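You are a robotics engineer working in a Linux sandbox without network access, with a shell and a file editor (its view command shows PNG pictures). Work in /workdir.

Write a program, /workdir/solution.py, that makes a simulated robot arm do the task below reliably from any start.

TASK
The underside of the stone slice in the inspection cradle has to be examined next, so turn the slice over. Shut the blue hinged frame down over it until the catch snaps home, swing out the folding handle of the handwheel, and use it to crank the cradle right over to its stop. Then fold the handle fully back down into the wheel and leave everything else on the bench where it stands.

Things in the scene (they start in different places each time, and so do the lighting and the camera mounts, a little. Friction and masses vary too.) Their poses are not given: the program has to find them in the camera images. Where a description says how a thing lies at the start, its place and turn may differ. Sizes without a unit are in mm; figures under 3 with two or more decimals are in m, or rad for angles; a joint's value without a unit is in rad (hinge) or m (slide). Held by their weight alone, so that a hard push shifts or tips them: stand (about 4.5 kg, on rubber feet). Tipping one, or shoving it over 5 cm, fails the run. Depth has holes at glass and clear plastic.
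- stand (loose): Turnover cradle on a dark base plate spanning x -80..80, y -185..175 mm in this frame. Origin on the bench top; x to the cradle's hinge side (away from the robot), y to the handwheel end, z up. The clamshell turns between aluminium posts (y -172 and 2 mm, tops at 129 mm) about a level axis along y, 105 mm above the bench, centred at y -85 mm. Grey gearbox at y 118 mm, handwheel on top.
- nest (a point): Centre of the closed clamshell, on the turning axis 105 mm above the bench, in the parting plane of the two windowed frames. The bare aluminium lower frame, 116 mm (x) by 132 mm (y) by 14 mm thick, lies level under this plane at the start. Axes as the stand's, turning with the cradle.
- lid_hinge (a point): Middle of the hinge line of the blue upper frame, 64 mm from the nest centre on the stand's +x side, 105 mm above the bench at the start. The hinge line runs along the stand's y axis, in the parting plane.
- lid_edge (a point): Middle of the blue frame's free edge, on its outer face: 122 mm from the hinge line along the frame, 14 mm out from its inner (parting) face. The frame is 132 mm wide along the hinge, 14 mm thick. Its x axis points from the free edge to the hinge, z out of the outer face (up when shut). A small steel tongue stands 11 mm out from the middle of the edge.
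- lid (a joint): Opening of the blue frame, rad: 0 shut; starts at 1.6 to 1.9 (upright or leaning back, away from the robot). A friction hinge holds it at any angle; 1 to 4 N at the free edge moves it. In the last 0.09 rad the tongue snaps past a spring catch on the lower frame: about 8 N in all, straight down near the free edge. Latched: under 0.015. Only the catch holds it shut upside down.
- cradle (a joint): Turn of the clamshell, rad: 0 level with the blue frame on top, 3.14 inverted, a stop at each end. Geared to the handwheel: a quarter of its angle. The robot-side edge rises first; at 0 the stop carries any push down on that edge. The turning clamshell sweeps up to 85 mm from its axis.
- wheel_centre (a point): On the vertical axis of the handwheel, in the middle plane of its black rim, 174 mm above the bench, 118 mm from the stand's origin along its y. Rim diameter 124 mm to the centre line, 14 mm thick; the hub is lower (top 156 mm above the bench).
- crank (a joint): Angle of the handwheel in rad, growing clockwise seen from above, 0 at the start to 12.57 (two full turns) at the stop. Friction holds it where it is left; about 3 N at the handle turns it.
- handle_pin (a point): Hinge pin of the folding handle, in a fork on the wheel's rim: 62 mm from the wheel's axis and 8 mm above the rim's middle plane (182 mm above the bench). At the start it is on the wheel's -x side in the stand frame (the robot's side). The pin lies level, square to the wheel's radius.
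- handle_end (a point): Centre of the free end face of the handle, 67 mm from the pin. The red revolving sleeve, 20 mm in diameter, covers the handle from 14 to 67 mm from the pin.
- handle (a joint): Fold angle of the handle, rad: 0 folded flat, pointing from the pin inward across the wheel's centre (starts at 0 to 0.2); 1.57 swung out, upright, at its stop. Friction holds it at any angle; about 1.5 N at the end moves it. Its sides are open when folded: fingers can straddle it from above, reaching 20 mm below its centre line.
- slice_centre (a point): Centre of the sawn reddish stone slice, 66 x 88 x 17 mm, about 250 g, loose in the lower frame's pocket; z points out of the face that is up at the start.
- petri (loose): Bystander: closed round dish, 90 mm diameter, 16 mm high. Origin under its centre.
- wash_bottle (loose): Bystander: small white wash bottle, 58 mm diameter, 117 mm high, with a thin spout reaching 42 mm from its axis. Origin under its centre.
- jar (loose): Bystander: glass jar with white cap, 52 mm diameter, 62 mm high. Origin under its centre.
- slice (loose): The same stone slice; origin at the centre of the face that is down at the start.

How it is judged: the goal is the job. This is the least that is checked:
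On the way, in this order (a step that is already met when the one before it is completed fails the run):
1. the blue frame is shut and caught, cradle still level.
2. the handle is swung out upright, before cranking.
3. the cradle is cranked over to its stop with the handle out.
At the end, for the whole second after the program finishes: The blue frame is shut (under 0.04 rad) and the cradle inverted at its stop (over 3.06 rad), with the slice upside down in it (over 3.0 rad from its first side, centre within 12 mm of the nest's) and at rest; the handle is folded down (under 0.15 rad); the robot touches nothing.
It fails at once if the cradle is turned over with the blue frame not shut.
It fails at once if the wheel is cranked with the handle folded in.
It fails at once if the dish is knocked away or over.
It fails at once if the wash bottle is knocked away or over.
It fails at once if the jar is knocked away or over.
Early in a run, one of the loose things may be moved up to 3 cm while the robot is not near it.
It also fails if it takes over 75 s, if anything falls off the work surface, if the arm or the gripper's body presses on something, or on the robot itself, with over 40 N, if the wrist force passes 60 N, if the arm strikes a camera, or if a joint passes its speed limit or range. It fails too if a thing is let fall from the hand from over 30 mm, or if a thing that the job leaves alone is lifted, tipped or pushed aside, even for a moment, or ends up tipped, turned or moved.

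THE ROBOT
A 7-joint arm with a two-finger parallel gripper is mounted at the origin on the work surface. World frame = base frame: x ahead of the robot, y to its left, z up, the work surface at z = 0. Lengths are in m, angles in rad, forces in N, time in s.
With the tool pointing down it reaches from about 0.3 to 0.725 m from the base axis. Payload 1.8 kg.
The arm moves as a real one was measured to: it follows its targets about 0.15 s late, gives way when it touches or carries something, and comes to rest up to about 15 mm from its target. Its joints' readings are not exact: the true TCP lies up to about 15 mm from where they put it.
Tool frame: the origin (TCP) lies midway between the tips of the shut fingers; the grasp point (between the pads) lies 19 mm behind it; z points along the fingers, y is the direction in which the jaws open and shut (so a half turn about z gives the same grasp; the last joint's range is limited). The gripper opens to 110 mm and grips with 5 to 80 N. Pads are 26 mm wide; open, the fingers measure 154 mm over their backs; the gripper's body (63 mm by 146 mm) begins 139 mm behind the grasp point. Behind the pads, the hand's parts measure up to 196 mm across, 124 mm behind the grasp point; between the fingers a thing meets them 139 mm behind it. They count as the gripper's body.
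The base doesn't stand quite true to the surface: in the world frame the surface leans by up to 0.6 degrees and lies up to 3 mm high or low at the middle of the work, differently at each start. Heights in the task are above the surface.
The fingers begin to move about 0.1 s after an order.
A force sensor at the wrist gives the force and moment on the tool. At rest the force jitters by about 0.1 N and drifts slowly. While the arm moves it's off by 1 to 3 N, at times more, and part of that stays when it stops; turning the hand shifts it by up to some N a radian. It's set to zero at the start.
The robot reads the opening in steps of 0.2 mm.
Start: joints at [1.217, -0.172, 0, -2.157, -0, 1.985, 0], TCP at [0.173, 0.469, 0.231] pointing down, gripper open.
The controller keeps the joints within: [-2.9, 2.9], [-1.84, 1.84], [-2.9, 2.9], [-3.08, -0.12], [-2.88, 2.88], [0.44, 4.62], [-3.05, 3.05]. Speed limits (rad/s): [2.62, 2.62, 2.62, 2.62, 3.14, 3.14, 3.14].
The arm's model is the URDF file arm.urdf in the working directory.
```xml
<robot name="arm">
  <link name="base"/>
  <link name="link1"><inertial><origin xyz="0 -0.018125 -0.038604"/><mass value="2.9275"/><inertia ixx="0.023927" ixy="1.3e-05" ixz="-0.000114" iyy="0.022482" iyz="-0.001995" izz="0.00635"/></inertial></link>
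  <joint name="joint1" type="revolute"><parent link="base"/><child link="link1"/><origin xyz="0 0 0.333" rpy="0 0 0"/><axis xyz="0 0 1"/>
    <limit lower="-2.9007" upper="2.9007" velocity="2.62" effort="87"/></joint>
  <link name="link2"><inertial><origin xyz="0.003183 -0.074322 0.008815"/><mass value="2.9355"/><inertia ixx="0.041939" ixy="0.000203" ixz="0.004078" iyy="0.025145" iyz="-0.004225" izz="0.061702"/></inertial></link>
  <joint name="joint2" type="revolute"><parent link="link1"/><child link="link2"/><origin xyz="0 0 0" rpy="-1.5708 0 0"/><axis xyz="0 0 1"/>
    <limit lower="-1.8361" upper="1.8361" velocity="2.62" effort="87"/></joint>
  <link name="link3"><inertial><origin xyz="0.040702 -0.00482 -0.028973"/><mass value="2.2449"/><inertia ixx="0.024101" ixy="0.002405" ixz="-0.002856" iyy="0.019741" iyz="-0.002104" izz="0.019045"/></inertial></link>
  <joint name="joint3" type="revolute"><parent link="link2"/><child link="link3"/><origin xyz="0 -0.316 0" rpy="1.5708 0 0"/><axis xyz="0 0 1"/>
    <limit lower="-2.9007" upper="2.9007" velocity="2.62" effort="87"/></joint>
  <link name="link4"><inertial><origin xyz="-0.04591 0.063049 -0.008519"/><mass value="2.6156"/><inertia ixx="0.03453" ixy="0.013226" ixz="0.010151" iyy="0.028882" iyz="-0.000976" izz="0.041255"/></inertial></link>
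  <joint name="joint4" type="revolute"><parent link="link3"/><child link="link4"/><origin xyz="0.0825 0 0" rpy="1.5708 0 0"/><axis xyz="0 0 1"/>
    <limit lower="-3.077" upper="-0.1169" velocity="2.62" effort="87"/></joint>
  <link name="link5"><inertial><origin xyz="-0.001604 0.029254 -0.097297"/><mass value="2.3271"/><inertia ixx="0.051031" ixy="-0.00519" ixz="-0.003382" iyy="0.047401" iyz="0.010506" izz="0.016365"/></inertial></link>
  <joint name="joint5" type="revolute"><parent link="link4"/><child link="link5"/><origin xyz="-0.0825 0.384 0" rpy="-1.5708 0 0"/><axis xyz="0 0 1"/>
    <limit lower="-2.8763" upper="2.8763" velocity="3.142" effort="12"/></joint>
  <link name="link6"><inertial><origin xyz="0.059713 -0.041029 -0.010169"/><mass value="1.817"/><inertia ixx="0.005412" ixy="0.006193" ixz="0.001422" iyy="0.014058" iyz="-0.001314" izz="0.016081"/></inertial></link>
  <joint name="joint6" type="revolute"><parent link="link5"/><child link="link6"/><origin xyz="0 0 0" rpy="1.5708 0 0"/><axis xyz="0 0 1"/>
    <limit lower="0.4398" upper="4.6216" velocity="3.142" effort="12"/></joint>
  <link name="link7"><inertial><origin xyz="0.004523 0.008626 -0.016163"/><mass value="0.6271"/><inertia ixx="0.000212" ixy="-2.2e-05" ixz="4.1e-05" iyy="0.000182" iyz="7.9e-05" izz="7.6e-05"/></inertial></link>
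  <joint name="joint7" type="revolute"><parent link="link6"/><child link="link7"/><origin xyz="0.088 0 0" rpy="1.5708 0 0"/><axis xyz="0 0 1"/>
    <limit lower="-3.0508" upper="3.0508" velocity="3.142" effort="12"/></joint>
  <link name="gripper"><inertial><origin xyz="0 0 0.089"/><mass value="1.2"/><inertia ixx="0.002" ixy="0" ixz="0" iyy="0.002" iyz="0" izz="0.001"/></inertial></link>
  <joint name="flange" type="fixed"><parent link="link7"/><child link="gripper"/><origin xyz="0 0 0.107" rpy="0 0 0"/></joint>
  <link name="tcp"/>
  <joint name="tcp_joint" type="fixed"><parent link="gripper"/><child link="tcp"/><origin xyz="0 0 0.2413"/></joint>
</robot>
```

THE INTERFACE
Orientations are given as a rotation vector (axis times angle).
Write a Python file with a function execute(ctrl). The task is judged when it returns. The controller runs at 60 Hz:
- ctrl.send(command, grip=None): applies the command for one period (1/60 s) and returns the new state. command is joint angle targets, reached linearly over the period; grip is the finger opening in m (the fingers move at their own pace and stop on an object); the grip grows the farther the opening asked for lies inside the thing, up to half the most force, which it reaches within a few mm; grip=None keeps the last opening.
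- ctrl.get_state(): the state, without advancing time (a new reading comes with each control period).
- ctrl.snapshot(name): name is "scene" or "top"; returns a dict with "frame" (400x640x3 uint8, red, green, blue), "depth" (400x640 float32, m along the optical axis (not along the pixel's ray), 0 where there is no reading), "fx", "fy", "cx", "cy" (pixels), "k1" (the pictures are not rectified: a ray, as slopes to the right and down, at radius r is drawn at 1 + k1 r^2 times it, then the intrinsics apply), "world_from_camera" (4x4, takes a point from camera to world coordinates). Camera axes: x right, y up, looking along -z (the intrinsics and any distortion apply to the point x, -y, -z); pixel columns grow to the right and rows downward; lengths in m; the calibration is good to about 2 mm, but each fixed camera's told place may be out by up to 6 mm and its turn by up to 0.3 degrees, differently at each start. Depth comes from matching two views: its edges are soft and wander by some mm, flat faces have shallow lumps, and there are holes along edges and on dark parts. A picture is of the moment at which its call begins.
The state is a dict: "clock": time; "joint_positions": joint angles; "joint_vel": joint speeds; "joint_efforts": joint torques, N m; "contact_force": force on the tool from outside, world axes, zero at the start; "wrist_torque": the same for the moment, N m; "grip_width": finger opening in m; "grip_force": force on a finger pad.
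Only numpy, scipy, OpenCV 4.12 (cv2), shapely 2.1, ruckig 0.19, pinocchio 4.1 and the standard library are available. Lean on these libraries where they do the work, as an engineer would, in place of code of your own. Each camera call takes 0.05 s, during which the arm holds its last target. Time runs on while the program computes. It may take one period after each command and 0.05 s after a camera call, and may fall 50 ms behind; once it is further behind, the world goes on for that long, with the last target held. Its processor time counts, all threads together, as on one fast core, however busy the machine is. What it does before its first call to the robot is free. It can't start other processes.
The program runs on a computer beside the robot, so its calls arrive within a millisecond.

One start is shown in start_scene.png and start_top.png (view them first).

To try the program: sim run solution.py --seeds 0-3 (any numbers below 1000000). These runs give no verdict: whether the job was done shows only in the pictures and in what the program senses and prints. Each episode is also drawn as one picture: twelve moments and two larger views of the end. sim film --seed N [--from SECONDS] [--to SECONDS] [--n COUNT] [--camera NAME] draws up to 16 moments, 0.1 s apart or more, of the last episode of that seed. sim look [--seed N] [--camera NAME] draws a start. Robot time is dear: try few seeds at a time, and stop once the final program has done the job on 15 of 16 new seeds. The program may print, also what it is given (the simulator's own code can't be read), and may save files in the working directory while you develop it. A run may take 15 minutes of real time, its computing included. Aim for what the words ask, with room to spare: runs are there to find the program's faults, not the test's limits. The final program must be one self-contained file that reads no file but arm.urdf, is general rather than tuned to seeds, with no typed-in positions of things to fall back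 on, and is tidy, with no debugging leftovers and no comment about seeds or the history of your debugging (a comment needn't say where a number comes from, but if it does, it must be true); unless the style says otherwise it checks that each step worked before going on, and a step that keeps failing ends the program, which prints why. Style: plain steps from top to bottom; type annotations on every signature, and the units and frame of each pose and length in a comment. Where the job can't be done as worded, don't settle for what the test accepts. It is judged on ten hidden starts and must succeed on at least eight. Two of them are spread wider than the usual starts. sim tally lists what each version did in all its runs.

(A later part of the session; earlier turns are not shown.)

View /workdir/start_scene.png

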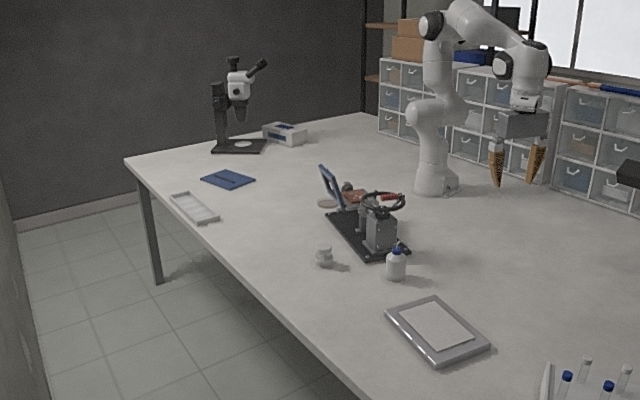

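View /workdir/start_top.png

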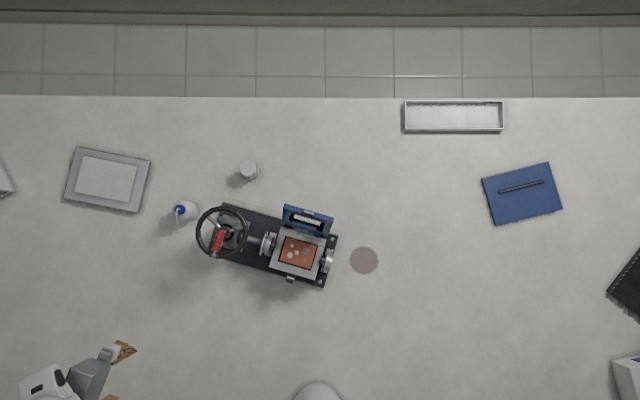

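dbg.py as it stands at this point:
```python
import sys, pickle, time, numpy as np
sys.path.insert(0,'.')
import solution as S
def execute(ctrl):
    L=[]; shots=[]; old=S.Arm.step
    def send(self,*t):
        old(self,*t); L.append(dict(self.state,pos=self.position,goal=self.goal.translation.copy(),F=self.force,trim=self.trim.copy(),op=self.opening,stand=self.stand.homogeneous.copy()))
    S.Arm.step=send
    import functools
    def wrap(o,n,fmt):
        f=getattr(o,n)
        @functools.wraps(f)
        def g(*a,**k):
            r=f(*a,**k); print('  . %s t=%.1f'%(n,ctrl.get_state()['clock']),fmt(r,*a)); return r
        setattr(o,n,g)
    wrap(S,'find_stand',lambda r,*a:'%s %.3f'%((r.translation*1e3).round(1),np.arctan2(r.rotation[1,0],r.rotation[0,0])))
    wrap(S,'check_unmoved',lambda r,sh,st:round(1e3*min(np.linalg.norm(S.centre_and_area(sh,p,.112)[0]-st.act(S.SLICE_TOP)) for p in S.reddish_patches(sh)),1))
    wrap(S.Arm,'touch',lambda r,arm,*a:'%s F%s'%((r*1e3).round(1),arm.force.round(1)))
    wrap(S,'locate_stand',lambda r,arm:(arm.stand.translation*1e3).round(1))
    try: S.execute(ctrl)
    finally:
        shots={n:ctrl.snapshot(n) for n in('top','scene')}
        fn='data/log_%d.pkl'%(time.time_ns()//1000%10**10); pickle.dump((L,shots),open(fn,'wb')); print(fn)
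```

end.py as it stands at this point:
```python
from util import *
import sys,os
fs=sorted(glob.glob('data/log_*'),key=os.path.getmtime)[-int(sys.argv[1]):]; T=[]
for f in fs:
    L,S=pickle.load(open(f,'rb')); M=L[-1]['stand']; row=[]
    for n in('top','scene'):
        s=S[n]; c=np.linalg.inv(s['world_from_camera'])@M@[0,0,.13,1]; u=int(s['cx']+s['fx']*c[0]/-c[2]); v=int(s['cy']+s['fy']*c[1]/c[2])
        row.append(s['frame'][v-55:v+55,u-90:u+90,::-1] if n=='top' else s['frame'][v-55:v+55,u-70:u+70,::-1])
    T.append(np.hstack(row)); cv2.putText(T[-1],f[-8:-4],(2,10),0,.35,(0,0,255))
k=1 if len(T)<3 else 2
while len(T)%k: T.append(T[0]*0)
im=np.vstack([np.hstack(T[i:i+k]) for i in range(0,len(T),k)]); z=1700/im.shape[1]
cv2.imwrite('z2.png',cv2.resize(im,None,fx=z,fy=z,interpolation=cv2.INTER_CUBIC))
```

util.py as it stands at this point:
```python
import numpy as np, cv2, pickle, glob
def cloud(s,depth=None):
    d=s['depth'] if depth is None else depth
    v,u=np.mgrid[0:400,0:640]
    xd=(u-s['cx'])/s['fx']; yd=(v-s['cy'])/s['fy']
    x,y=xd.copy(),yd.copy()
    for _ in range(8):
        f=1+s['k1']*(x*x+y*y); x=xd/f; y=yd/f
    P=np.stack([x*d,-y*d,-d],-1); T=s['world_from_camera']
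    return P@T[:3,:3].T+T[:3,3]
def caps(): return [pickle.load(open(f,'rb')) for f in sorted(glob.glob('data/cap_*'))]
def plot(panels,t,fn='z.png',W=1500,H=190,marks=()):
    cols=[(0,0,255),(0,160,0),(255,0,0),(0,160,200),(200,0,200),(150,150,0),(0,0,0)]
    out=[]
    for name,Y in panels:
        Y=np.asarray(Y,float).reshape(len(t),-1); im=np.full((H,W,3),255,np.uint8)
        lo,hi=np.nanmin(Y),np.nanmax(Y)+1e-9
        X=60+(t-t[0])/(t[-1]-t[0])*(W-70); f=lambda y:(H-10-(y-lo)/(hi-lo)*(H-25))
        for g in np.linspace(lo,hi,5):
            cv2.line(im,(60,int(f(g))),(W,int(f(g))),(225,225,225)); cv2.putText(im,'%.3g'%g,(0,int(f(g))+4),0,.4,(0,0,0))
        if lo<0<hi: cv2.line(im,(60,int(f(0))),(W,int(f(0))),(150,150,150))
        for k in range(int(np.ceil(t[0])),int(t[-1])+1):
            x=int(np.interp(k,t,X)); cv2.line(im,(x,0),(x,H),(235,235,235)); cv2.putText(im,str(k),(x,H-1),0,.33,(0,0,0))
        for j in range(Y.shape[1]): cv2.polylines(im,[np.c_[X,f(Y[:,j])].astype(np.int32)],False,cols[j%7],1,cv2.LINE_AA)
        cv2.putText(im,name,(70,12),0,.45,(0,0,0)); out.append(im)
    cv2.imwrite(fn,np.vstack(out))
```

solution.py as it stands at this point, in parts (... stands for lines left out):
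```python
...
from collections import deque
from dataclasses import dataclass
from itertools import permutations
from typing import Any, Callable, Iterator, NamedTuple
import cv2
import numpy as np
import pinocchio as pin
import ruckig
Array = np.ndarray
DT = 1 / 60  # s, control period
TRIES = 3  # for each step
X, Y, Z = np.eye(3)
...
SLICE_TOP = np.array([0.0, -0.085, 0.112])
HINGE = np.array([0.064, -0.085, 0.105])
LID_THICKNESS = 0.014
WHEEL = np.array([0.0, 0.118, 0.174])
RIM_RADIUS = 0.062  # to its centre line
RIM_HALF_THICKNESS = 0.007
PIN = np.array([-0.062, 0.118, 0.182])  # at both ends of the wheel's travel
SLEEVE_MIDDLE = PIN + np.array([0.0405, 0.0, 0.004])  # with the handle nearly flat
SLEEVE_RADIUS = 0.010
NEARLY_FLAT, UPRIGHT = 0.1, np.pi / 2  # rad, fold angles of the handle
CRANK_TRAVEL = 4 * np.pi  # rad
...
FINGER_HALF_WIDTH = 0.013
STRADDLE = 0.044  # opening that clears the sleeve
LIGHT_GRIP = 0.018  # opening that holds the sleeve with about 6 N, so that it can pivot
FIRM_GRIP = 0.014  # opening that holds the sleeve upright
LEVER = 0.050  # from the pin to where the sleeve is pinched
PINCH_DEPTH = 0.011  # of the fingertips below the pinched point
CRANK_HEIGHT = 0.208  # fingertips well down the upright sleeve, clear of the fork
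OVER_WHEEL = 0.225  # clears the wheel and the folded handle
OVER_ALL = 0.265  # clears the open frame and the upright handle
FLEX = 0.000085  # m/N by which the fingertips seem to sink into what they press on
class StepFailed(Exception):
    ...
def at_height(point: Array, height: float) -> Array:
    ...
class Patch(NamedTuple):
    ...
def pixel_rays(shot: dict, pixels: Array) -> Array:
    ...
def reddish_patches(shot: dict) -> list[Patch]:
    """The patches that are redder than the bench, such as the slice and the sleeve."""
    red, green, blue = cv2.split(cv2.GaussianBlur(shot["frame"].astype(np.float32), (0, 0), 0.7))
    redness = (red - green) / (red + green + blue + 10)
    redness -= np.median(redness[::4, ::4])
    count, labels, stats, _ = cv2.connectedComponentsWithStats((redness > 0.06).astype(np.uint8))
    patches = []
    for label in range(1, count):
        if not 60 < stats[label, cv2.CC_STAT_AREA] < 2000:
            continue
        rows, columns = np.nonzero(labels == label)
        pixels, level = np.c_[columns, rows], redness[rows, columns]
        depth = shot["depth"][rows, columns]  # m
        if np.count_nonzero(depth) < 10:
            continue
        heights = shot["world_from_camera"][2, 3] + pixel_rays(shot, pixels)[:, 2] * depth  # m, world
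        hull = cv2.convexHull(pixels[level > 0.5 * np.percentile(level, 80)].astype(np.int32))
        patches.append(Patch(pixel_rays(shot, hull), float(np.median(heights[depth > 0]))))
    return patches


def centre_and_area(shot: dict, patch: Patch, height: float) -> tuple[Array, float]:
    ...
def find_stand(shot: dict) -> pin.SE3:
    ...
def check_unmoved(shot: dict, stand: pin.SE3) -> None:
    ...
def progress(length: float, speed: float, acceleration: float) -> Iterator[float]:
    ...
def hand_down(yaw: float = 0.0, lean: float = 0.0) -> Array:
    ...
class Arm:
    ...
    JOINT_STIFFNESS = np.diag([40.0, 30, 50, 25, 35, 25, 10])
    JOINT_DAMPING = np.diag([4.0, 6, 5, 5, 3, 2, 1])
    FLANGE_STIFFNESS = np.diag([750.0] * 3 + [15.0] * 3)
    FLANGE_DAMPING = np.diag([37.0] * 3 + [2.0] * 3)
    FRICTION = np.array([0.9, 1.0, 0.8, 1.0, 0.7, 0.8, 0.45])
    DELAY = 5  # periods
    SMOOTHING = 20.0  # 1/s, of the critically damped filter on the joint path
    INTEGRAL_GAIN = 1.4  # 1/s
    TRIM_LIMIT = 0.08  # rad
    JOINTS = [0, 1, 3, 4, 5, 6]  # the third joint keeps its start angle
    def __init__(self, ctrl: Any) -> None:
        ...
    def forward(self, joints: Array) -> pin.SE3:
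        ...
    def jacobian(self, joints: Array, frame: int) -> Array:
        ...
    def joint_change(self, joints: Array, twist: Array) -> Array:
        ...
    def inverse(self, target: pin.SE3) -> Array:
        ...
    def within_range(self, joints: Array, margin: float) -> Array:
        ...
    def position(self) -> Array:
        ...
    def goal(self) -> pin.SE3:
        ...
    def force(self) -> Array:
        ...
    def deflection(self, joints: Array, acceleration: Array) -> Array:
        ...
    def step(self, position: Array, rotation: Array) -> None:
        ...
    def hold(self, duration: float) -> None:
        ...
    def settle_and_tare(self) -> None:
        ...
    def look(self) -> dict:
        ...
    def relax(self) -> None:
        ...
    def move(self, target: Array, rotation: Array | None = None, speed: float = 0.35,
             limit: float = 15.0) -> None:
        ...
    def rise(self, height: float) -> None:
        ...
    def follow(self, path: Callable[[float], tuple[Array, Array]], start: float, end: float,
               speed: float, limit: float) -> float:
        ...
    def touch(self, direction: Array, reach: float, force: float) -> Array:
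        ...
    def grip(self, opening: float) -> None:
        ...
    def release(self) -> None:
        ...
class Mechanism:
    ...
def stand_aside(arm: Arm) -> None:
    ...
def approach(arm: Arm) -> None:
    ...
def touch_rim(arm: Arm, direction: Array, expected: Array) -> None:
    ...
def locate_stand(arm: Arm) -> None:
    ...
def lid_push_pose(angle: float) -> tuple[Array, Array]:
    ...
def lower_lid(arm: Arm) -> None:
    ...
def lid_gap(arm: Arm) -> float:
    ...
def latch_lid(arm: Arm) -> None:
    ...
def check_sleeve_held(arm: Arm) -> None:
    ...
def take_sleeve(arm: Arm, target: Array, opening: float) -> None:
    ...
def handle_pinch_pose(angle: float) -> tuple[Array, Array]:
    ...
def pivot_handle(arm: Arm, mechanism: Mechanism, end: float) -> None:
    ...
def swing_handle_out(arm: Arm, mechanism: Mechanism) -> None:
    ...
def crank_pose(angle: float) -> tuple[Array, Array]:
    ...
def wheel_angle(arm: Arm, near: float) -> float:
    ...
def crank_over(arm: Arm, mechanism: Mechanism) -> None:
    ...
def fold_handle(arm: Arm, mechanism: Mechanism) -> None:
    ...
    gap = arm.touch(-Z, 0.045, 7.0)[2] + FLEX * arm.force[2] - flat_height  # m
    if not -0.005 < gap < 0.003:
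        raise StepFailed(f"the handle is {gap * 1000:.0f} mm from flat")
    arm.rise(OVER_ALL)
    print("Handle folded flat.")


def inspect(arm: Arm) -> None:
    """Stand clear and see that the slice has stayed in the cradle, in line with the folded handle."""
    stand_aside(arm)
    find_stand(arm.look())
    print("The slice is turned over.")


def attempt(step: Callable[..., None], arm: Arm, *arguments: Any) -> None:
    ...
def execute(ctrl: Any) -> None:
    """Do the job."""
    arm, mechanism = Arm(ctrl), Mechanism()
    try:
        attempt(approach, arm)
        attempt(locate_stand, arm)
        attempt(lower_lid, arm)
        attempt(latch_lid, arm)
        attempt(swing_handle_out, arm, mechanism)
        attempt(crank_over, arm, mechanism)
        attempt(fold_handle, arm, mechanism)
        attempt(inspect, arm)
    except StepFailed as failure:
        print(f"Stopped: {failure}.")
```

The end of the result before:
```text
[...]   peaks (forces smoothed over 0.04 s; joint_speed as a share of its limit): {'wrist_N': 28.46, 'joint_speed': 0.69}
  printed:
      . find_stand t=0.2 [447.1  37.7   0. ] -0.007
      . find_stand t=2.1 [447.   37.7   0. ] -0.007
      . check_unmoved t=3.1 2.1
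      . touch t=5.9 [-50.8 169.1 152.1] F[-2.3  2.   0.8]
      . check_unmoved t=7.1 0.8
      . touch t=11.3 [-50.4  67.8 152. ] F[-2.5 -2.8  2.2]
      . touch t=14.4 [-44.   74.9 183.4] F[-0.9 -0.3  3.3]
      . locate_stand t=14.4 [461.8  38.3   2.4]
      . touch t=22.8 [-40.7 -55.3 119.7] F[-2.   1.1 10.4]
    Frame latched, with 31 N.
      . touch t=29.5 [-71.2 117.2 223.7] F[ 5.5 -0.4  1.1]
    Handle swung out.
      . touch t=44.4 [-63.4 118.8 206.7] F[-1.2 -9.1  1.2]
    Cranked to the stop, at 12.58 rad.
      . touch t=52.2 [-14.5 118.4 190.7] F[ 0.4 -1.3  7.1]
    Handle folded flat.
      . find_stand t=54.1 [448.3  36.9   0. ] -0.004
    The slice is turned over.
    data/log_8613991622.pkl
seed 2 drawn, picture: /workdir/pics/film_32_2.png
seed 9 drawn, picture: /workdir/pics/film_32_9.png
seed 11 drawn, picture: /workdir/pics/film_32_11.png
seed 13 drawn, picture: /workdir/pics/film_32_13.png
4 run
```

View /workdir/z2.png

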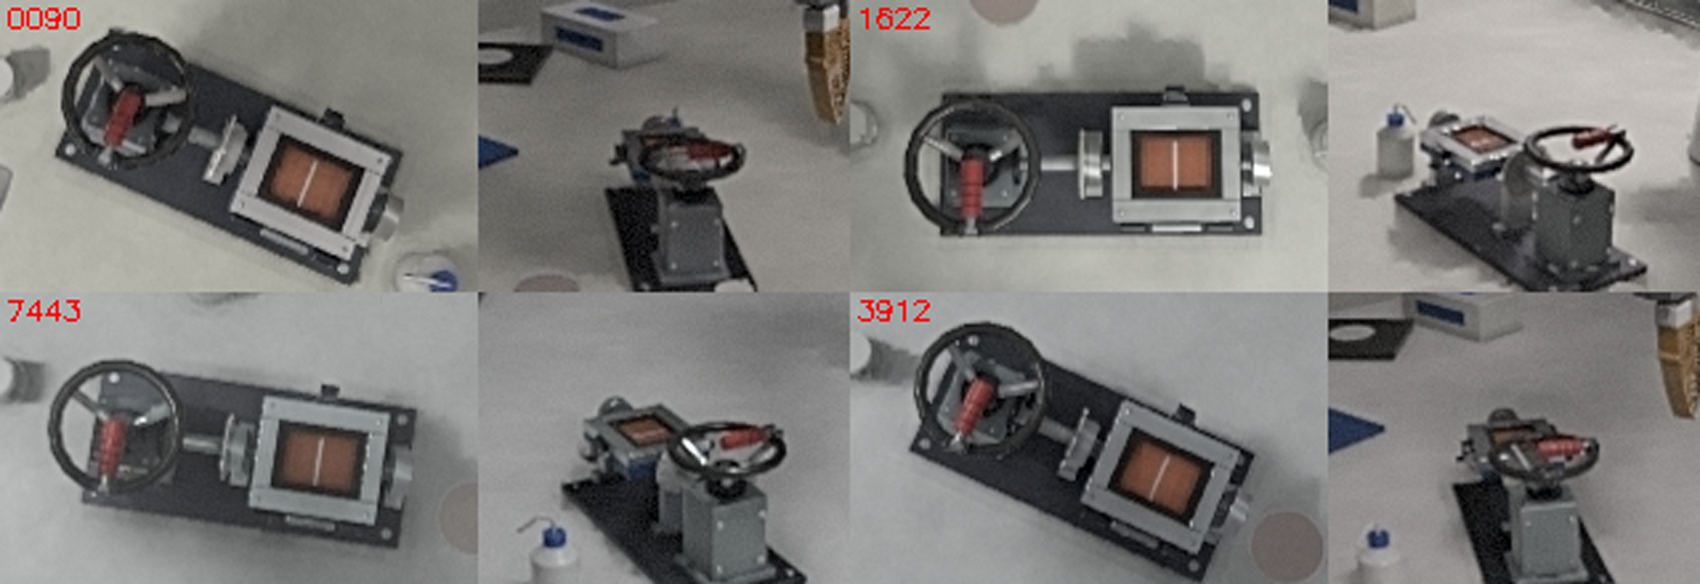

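```bash
cd /workdir; cat > exp4.py <<'E'
import sys; sys.path.insert(0,'.')
import dbg, solution as S, numpy as np
def execute(ctrl):
    fs=S.find_stand; n=[0]
    def find(shot):
        n[0]+=1; T=fs(shot)
        if n[0]==2: T.translation=T.translation+np.array([.02,-.02,0])
        return T
    S.find_stand=find
    fo=S.Arm.follow; done=set()
    def follow(self,path,a,b,v,lim):
        k=(path.__name__,b>a)
        if 'lid' not in k[0] and k not in done:
            done.add(k); return fo(self,path,a,a+.4*(b-a),v,lim)
        return fo(self,path,a,b,v,lim)
    S.Arm.follow=follow
    dbg.execute(ctrl)
E
sim run exp4.py --seeds 3; python end.py 1
```

View /workdir/z2.png

```text
seed 3: ran (68.87 s, 0.12 s of it while the program computed)
  peaks (forces smoothed over 0.04 s; joint_speed as a share of its limit): {'wrist_N': 32.15, 'joint_speed': 0.69}
  printed:
      . find_stand t=0.2 [536.9 -74.1   0. ] 0.145
      . find_stand t=2.0 [557.2 -94.5   0. ] 0.142
    locate_stand: the stand has been moved
      . find_stand t=4.8 [536.9 -74.    0. ] 0.145
      . check_unmoved t=5.8 0.4
      . touch t=8.5 [-51.9 170.8 152. ] F[-2.   1.9  1.3]
      . check_unmoved t=9.8 0.4
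      . touch t=13.7 [-54.4  62.6 151.8] F[-1.7 -2.7  1.2]
      . touch t=16.8 [-43.6  74.7 184.1] F[-0.6 -0.   2.8]
      . locate_stand t=16.8 [545.9 -75.3   3.1]
      . touch t=25.3 [-42.5 -54.9 119.7] F[-1.7  1.  10.1]
    Frame latched, with 33 N.
    swing_handle_out: the handle jammed
      . touch t=35.7 [-73.1 118.1 224.3] F[5.9 0.4 1.6]
    Handle swung out.
    crank_over: the wheel jammed
      . touch t=54.1 [-63.8 120.1 206.8] F[ 0.1 -9.2 -1.1]
    Cranked to the stop, at 12.60 rad.
    fold_handle: the handle jammed
      . touch t=65.4 [-13.9 118.2 191.2] F[ 0.3 -0.1  7.2]
    Handle folded flat.
      . find_stand t=67.3 [537.2 -75.1   0. ] 0.143
    The slice is turned over.
    data/log_8697014243.pkl
seed 3 drawn, picture: /workdir/pics/film_33_3.png
1 run
```

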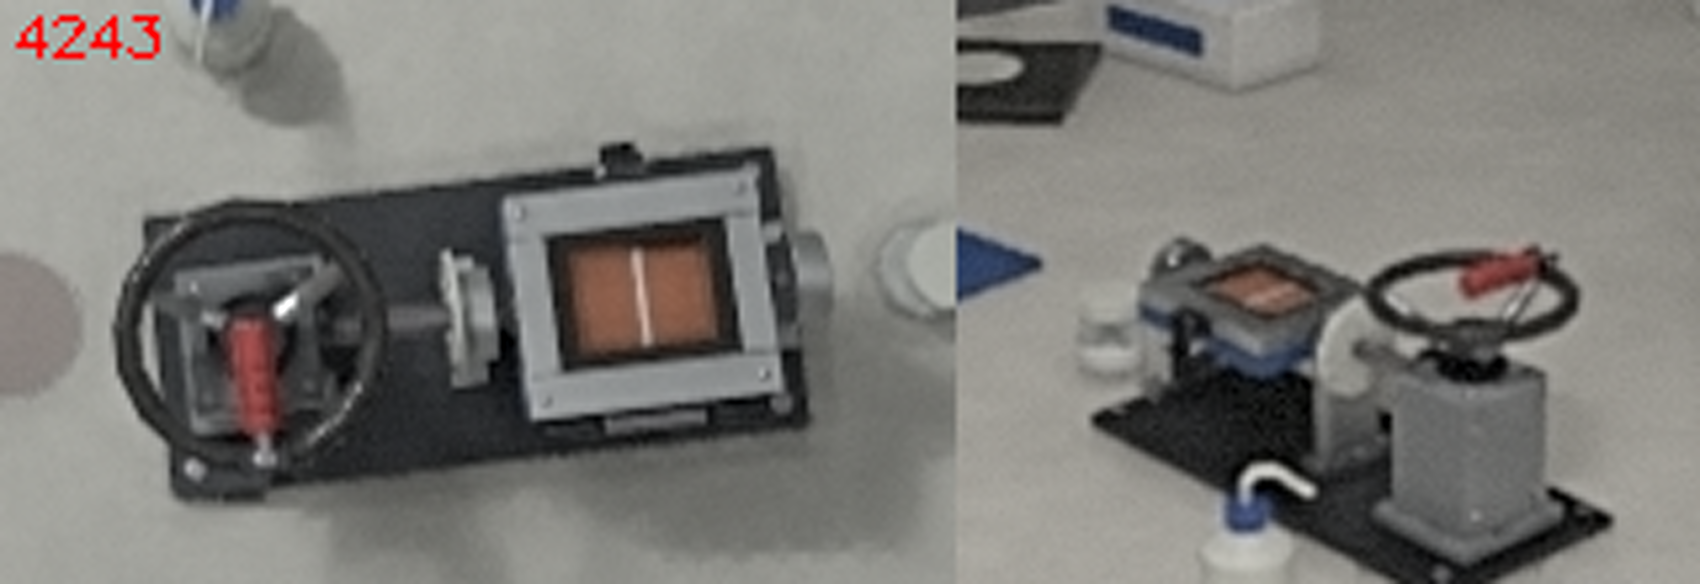

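```bash
cd /workdir; python - <<'E'
s=open('solution.py').read()
s=s.replace('''    count, labels, stats, _ = cv2.connectedComponentsWithStats((redness > 0.06).astype(np.uint8))
''','''    # Closing bridges the pale vein across the slice.
    mask = cv2.morphologyEx((redness > 0.06).astype(np.uint8), cv2.MORPH_CLOSE, np.ones((3, 3), np.uint8))
    count, labels, stats, _ = cv2.connectedComponentsWithStats(mask)
''')
open('solution.py','w').write(s)
import solution as S, fake, itertools, pinocchio as pin
from util import *
for d in caps(): print(S.find_stand(d['top'][0]).translation.round(4))
for f in sorted(glob.glob('data/log_86*')): print(S.find_stand(pickle.load(open(f,'rb'))[1]['top']).translation.round(4))
for x,y,yaw in itertools.product((.40,.62),(-.19,.16),(-.62,.32)):
    arm=S.Arm(fake.Fake()); arm.stand=pin.SE3(pin.exp3(S.Z*yaw),np.array([x,y,.01]))
    aside=S.at_height(S.WHEEL+arm.stand.rotation.T@[-.07,.18,0],.265)
    P=[(aside,S.hand_down(-.785)),(S.WHEEL+[-.078,.078,-.022],S.hand_down(-.785)),(S.WHEEL+[-.078,-.078,-.022],S.hand_down(.785)),(S.at_height(S.lid_push_pose(2.12)[0],.265),S.lid_push_pose(2.12)[1])]+[S.lid_push_pose(a) for a in np.linspace(2.12,0,8)]+[S.handle_pinch_pose(0)]+[S.crank_pose(a) for a in np.linspace(0,6.3,20)]
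    E=[];Q=[]
    for p,R in P:
        T=arm.stand*pin.SE3(R,p)
        for k in np.linspace(.05,1,20).tolist()+[1]*5: arm.path.append(arm.inverse(pin.SE3.Interpolate(arm.forward(arm.path[-1]),T,k)))
        E.append(np.linalg.norm(arm.forward(arm.path[-1]).translation-T.translation)); Q.append(arm.path[-1])
    Q=np.array(Q); print(x,y,yaw,'err mm %.1f'%(max(E)*1e3),'q4',Q[:,3].min().round(2),Q[:,3].max().round(2),'q7',abs(Q[:,6]).max().round(2))
E
```

```text
[0.5457 0.0438 0.    ]
[0.531  0.0357 0.    ]
[ 0.5679 -0.0613  0.    ]
[ 0.5368 -0.0744  0.    ]
[ 0.493  -0.0062  0.    ]
[0.5637 0.1029 0.    ]
[ 0.5075 -0.1092  0.    ]
[0.4485 0.0375 0.    ]
[0.5804 0.1047 0.    ]
[ 0.5685 -0.0621  0.    ]
[ 0.537  -0.0751  0.    ]
0.4 -0.19 -0.62 err mm 0.0 q4 -2.64 -2.04 q7 1.62
0.4 -0.19 0.32 err mm 0.0 q4 -2.92 -2.09 q7 1.62
0.4 0.16 -0.62 err mm 0.0 q4 -2.73 -1.74 q7 2.24
0.4 0.16 0.32 err mm 0.0 q4 -2.69 -1.93 q7 1.46
0.62 -0.19 -0.62 err mm 0.0 q4 -1.97 -0.79 q7 1.54
0.62 -0.19 0.32 err mm 0.0 q4 -2.32 -1.16 q7 1.42
0.62 0.16 -0.62 err mm 138.2 q4 -2.06 -0.27 q7 2.02
0.62 0.16 0.32 err mm 0.0 q4 -2.06 -1.27 q7 1.19
```

```bash
cd /workdir; sed -i 's/def inspect(/def check_result(/; s/attempt(inspect, arm)/attempt(check_result, arm)/' solution.py; md5sum solution.py
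cat > sheet.py <<'E'
import cv2,sys,glob,os,numpy as np
T=[]
for s in range(int(sys.argv[1]),int(sys.argv[2])+1):
    im=cv2.imread(max(glob.glob('pics/film_*_%d.png'%s),key=os.path.getmtime))
    t=np.hstack([im[815:1005,140:440],im[830:1020,820:1060]]).copy(); cv2.putText(t,str(s),(3,14),0,.5,(0,0,255)); T.append(t)
cv2.imwrite('z.png',cv2.resize(np.vstack([np.hstack(T[i:i+2]) for i in range(0,len(T),2)]),None,fx=1.7,fy=1.7,interpolation=cv2.INTER_CUBIC))
E
sim run solution.py --seeds 100-107 | grep -v -e printed -e drawn; python sheet.py 100 107
```

View /workdir/z.png

```text
b9594b8478c4be24495894d5c5600f9f  solution.py
seed 100: ran (55.42 s)
  peaks (forces smoothed over 0.04 s; joint_speed as a share of its limit): {'wrist_N': 32.2, 'joint_speed': 0.68}
    Frame latched, with 33 N.
    Handle swung out.
    Cranked to the stop, at 12.58 rad.
    Handle folded flat.
    The slice is turned over.
seed 101: ran (54.87 s)
  peaks (forces smoothed over 0.04 s; joint_speed as a share of its limit): {'wrist_N': 28.95, 'joint_speed': 0.68}
    Frame latched, with 30 N.
    Handle swung out.
    Cranked to the stop, at 12.58 rad.
    Handle folded flat.
    The slice is turned over.
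seed 102: ran (56.1 s)
  peaks (forces smoothed over 0.04 s; joint_speed as a share of its limit): {'wrist_N': 43.19, 'joint_speed': 0.67}
    Frame latched, with 40 N.
    Handle swung out.
    Cranked to the stop, at 12.58 rad.
    Handle folded flat.
    The slice is turned over.
seed 103: ran (55.83 s)
  peaks (forces smoothed over 0.04 s; joint_speed as a share of its limit): {'wrist_N': 36.54, 'joint_speed': 0.69}
    Frame latched, with 38 N.
    Handle swung out.
    Cranked to the stop, at 12.58 rad.
    Handle folded flat.
    The slice is turned over.
seed 104: ran (55.98 s)
  peaks (forces smoothed over 0.04 s; joint_speed as a share of its limit): {'wrist_N': 36.72, 'joint_speed': 0.67}
    Frame latched, with 38 N.
    Handle swung out.
    Cranked to the stop, at 12.58 rad.
    Handle folded flat.
    The slice is turned over.
seed 105: ran (54.85 s)
  peaks (forces smoothed over 0.04 s; joint_speed as a share of its limit): {'wrist_N': 32.73, 'joint_speed': 0.66}
    Frame latched, with 33 N.
    Handle swung out.
    Cranked to the stop, at 12.58 rad.
    Handle folded flat.
    The slice is turned over.
seed 106: ran (55.63 s)
  peaks (forces smoothed over 0.04 s; joint_speed as a share of its limit): {'wrist_N': 36.86, 'joint_speed': 0.68}
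    Frame latched, with 38 N.
    Handle swung out.
    Cranked to the stop, at 12.58 rad.
    Handle folded flat.
    The slice is turned over.
seed 107: ran (55.18 s)
  peaks (forces smoothed over 0.04 s; joint_speed as a share of its limit): {'wrist_N': 30.36, 'joint_speed': 0.68}
    Frame latched, with 31 N.
    Handle swung out.
    Cranked to the stop, at 12.58 rad.
    Handle folded flat.
    The slice is turned over.
8 run
```

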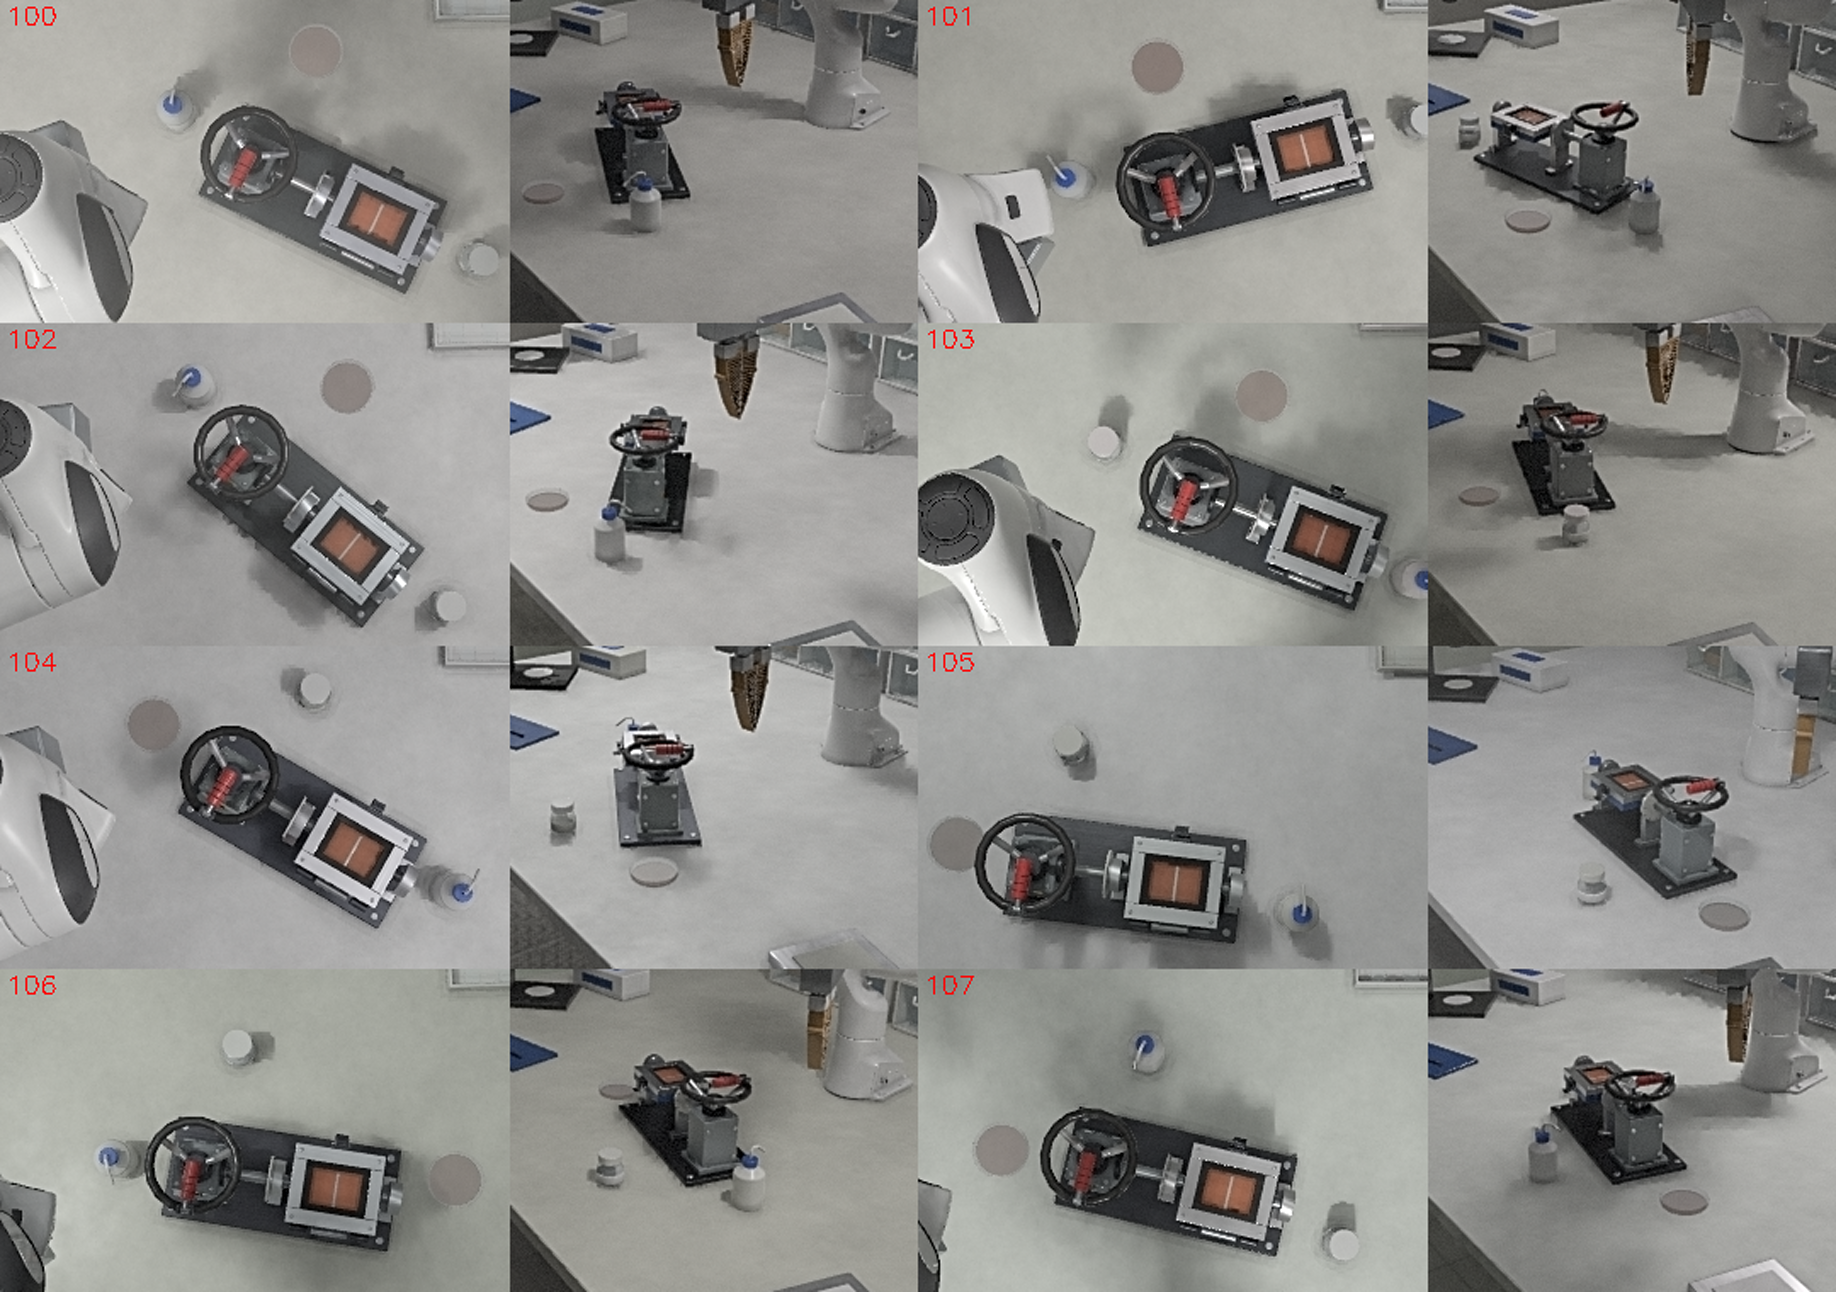

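```bash
cd /workdir; sim run solution.py --seeds 108-115 | grep -v -e printed -e drawn; python sheet.py 108 115; sim tally solution.py; md5sum solution.py
```

View /workdir/z.png

```text
seed 108: ran (55.07 s)
  peaks (forces smoothed over 0.04 s; joint_speed as a share of its limit): {'wrist_N': 31.54, 'joint_speed': 0.67}
    Frame latched, with 33 N.
    Handle swung out.
    Cranked to the stop, at 12.58 rad.
    Handle folded flat.
    The slice is turned over.
seed 109: ran (55.38 s)
  peaks (forces smoothed over 0.04 s; joint_speed as a share of its limit): {'wrist_N': 34.73, 'joint_speed': 0.64}
    Frame latched, with 36 N.
    Handle swung out.
    Cranked to the stop, at 12.59 rad.
    Handle folded flat.
    The slice is turned over.
seed 110: ran (56.12 s)
  peaks (forces smoothed over 0.04 s; joint_speed as a share of its limit): {'wrist_N': 29.79, 'joint_speed': 0.64}
    Frame latched, with 31 N.
    Handle swung out.
    Cranked to the stop, at 12.58 rad.
    Handle folded flat.
    The slice is turned over.
seed 111: ran (55.27 s)
  peaks (forces smoothed over 0.04 s; joint_speed as a share of its limit): {'wrist_N': 35.27, 'joint_speed': 0.66}
    Frame latched, with 36 N.
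    Handle swung out.
    Cranked to the stop, at 12.58 rad.
    Handle folded flat.
    The slice is turned over.
seed 112: ran (56.03 s)
  peaks (forces smoothed over 0.04 s; joint_speed as a share of its limit): {'wrist_N': 32.48, 'joint_speed': 0.67}
    Frame latched, with 33 N.
    Handle swung out.
    Cranked to the stop, at 12.60 rad.
    Handle folded flat.
    The slice is turned over.
seed 113: ran (54.32 s)
  peaks (forces smoothed over 0.04 s; joint_speed as a share of its limit): {'wrist_N': 31.84, 'joint_speed': 0.68}
    Frame latched, with 32 N.
    Handle swung out.
    Cranked to the stop, at 12.57 rad.
    Handle folded flat.
    The slice is turned over.
seed 114: ran (55.65 s)
  peaks (forces smoothed over 0.04 s; joint_speed as a share of its limit): {'wrist_N': 30.88, 'joint_speed': 0.69}
    Frame latched, with 32 N.
    Handle swung out.
    Cranked to the stop, at 12.59 rad.
    Handle folded flat.
    The slice is turned over.
seed 115: ran (55.12 s)
  peaks (forces smoothed over 0.04 s; joint_speed as a share of its limit): {'wrist_N': 30.53, 'joint_speed': 0.67}
    Frame latched, with 31 N.
    Handle swung out.
    Cranked to the stop, at 12.59 rad.
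    Handle folded flat.
    The slice is turned over.
8 run
version 1, cap.py: 6 runs, on seeds 0-5; peak wrist force 0 N, highest fall 0 mm, largest shift of a thing to be left alone 0 mm
version 2, exp1.py: 1 runs, on seeds 0; peak wrist force 21 N, highest fall 0 mm, largest shift of a thing to be left alone 0 mm
version 3, dbg.py: 1 runs, on seeds 0; peak wrist force 27 N, highest fall 0 mm, largest shift of a thing to be left alone 0 mm
version 4, dbg.py: 4 runs, on seeds 0-1; peak wrist force 54 N, highest fall 0 mm, largest shift of a thing to be left alone 0 mm
version 5, exp2.py: 1 runs, on seeds 0; peak wrist force 34 N, highest fall 0 mm, largest shift of a thing to be left alone 0 mm
version 6, exp2.py: 2 runs, on seeds 0-1; peak wrist force 34 N, highest fall 0 mm, largest shift of a thing to be left alone 0 mm
version 7, exp2.py: 1 runs, on seeds 2; peak wrist force 45 N, highest fall 0 mm, largest shift of a thing to be left alone 0 mm
version 8, exp3.py: 8 runs, on seeds 6-13; peak wrist force 0 N, highest fall 0 mm, largest shift of a thing to be left alone 0 mm
version 9, dbg.py: 4 runs, on seeds 6-9; peak wrist force 38 N, highest fall 0 mm, largest shift of a thing to be left alone 0 mm
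version 10, dbg.py: 4 runs, on seeds 2,9,11,13; peak wrist force 36 N, highest fall 0 mm, largest shift of a thing to be left alone 0 mm
version 11, exp4.py: 1 runs, on seeds 3; peak wrist force 32 N, highest fall 0 mm, largest shift of a thing to be left alone 0 mm
version 12, solution.py as it stands: 16 runs, on seeds 100-115; peak wrist force 43 N, highest fall 0 mm, largest shift of a thing to be left alone 0 mm
b9594b8478c4be24495894d5c5600f9f  solution.py
```

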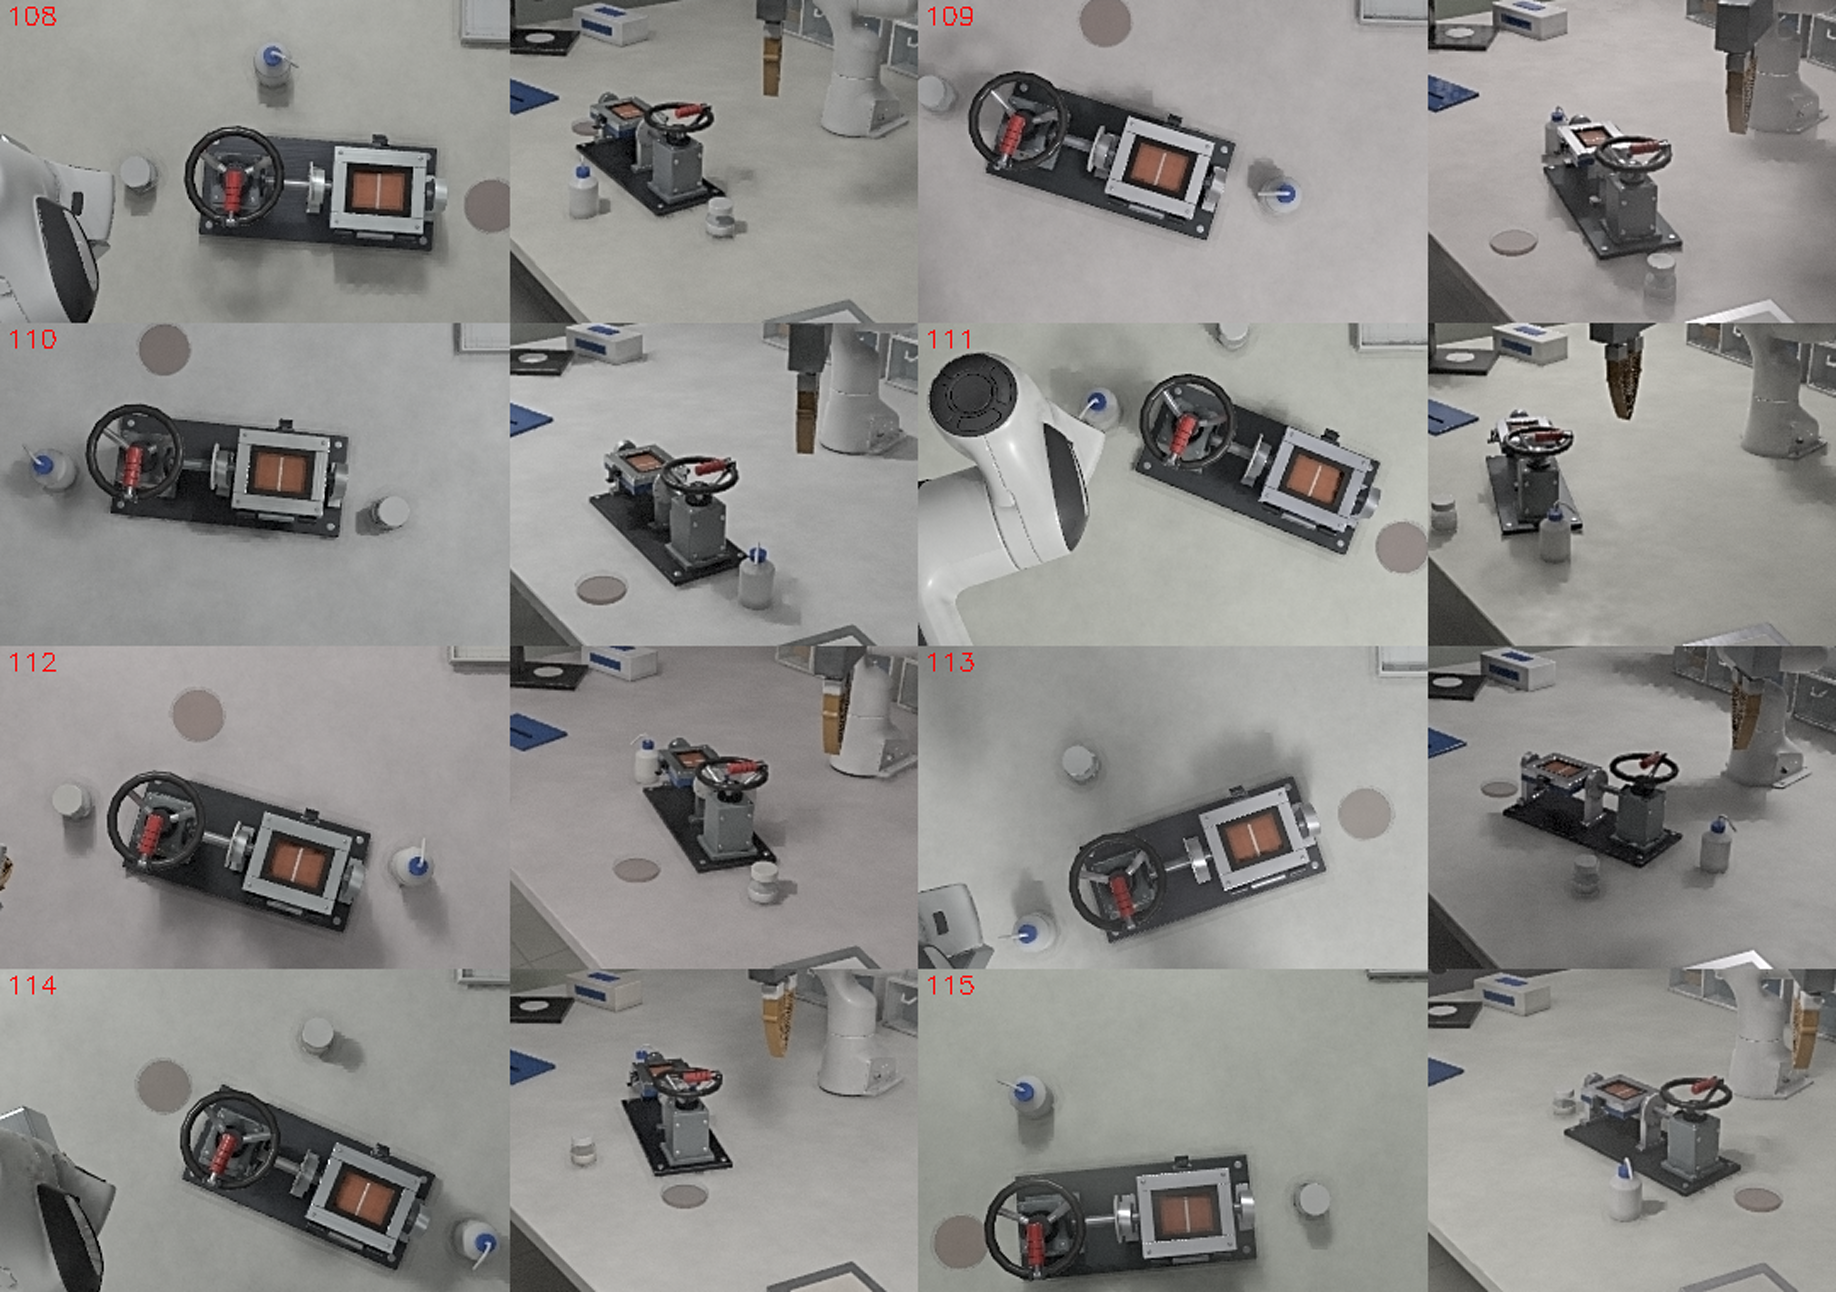

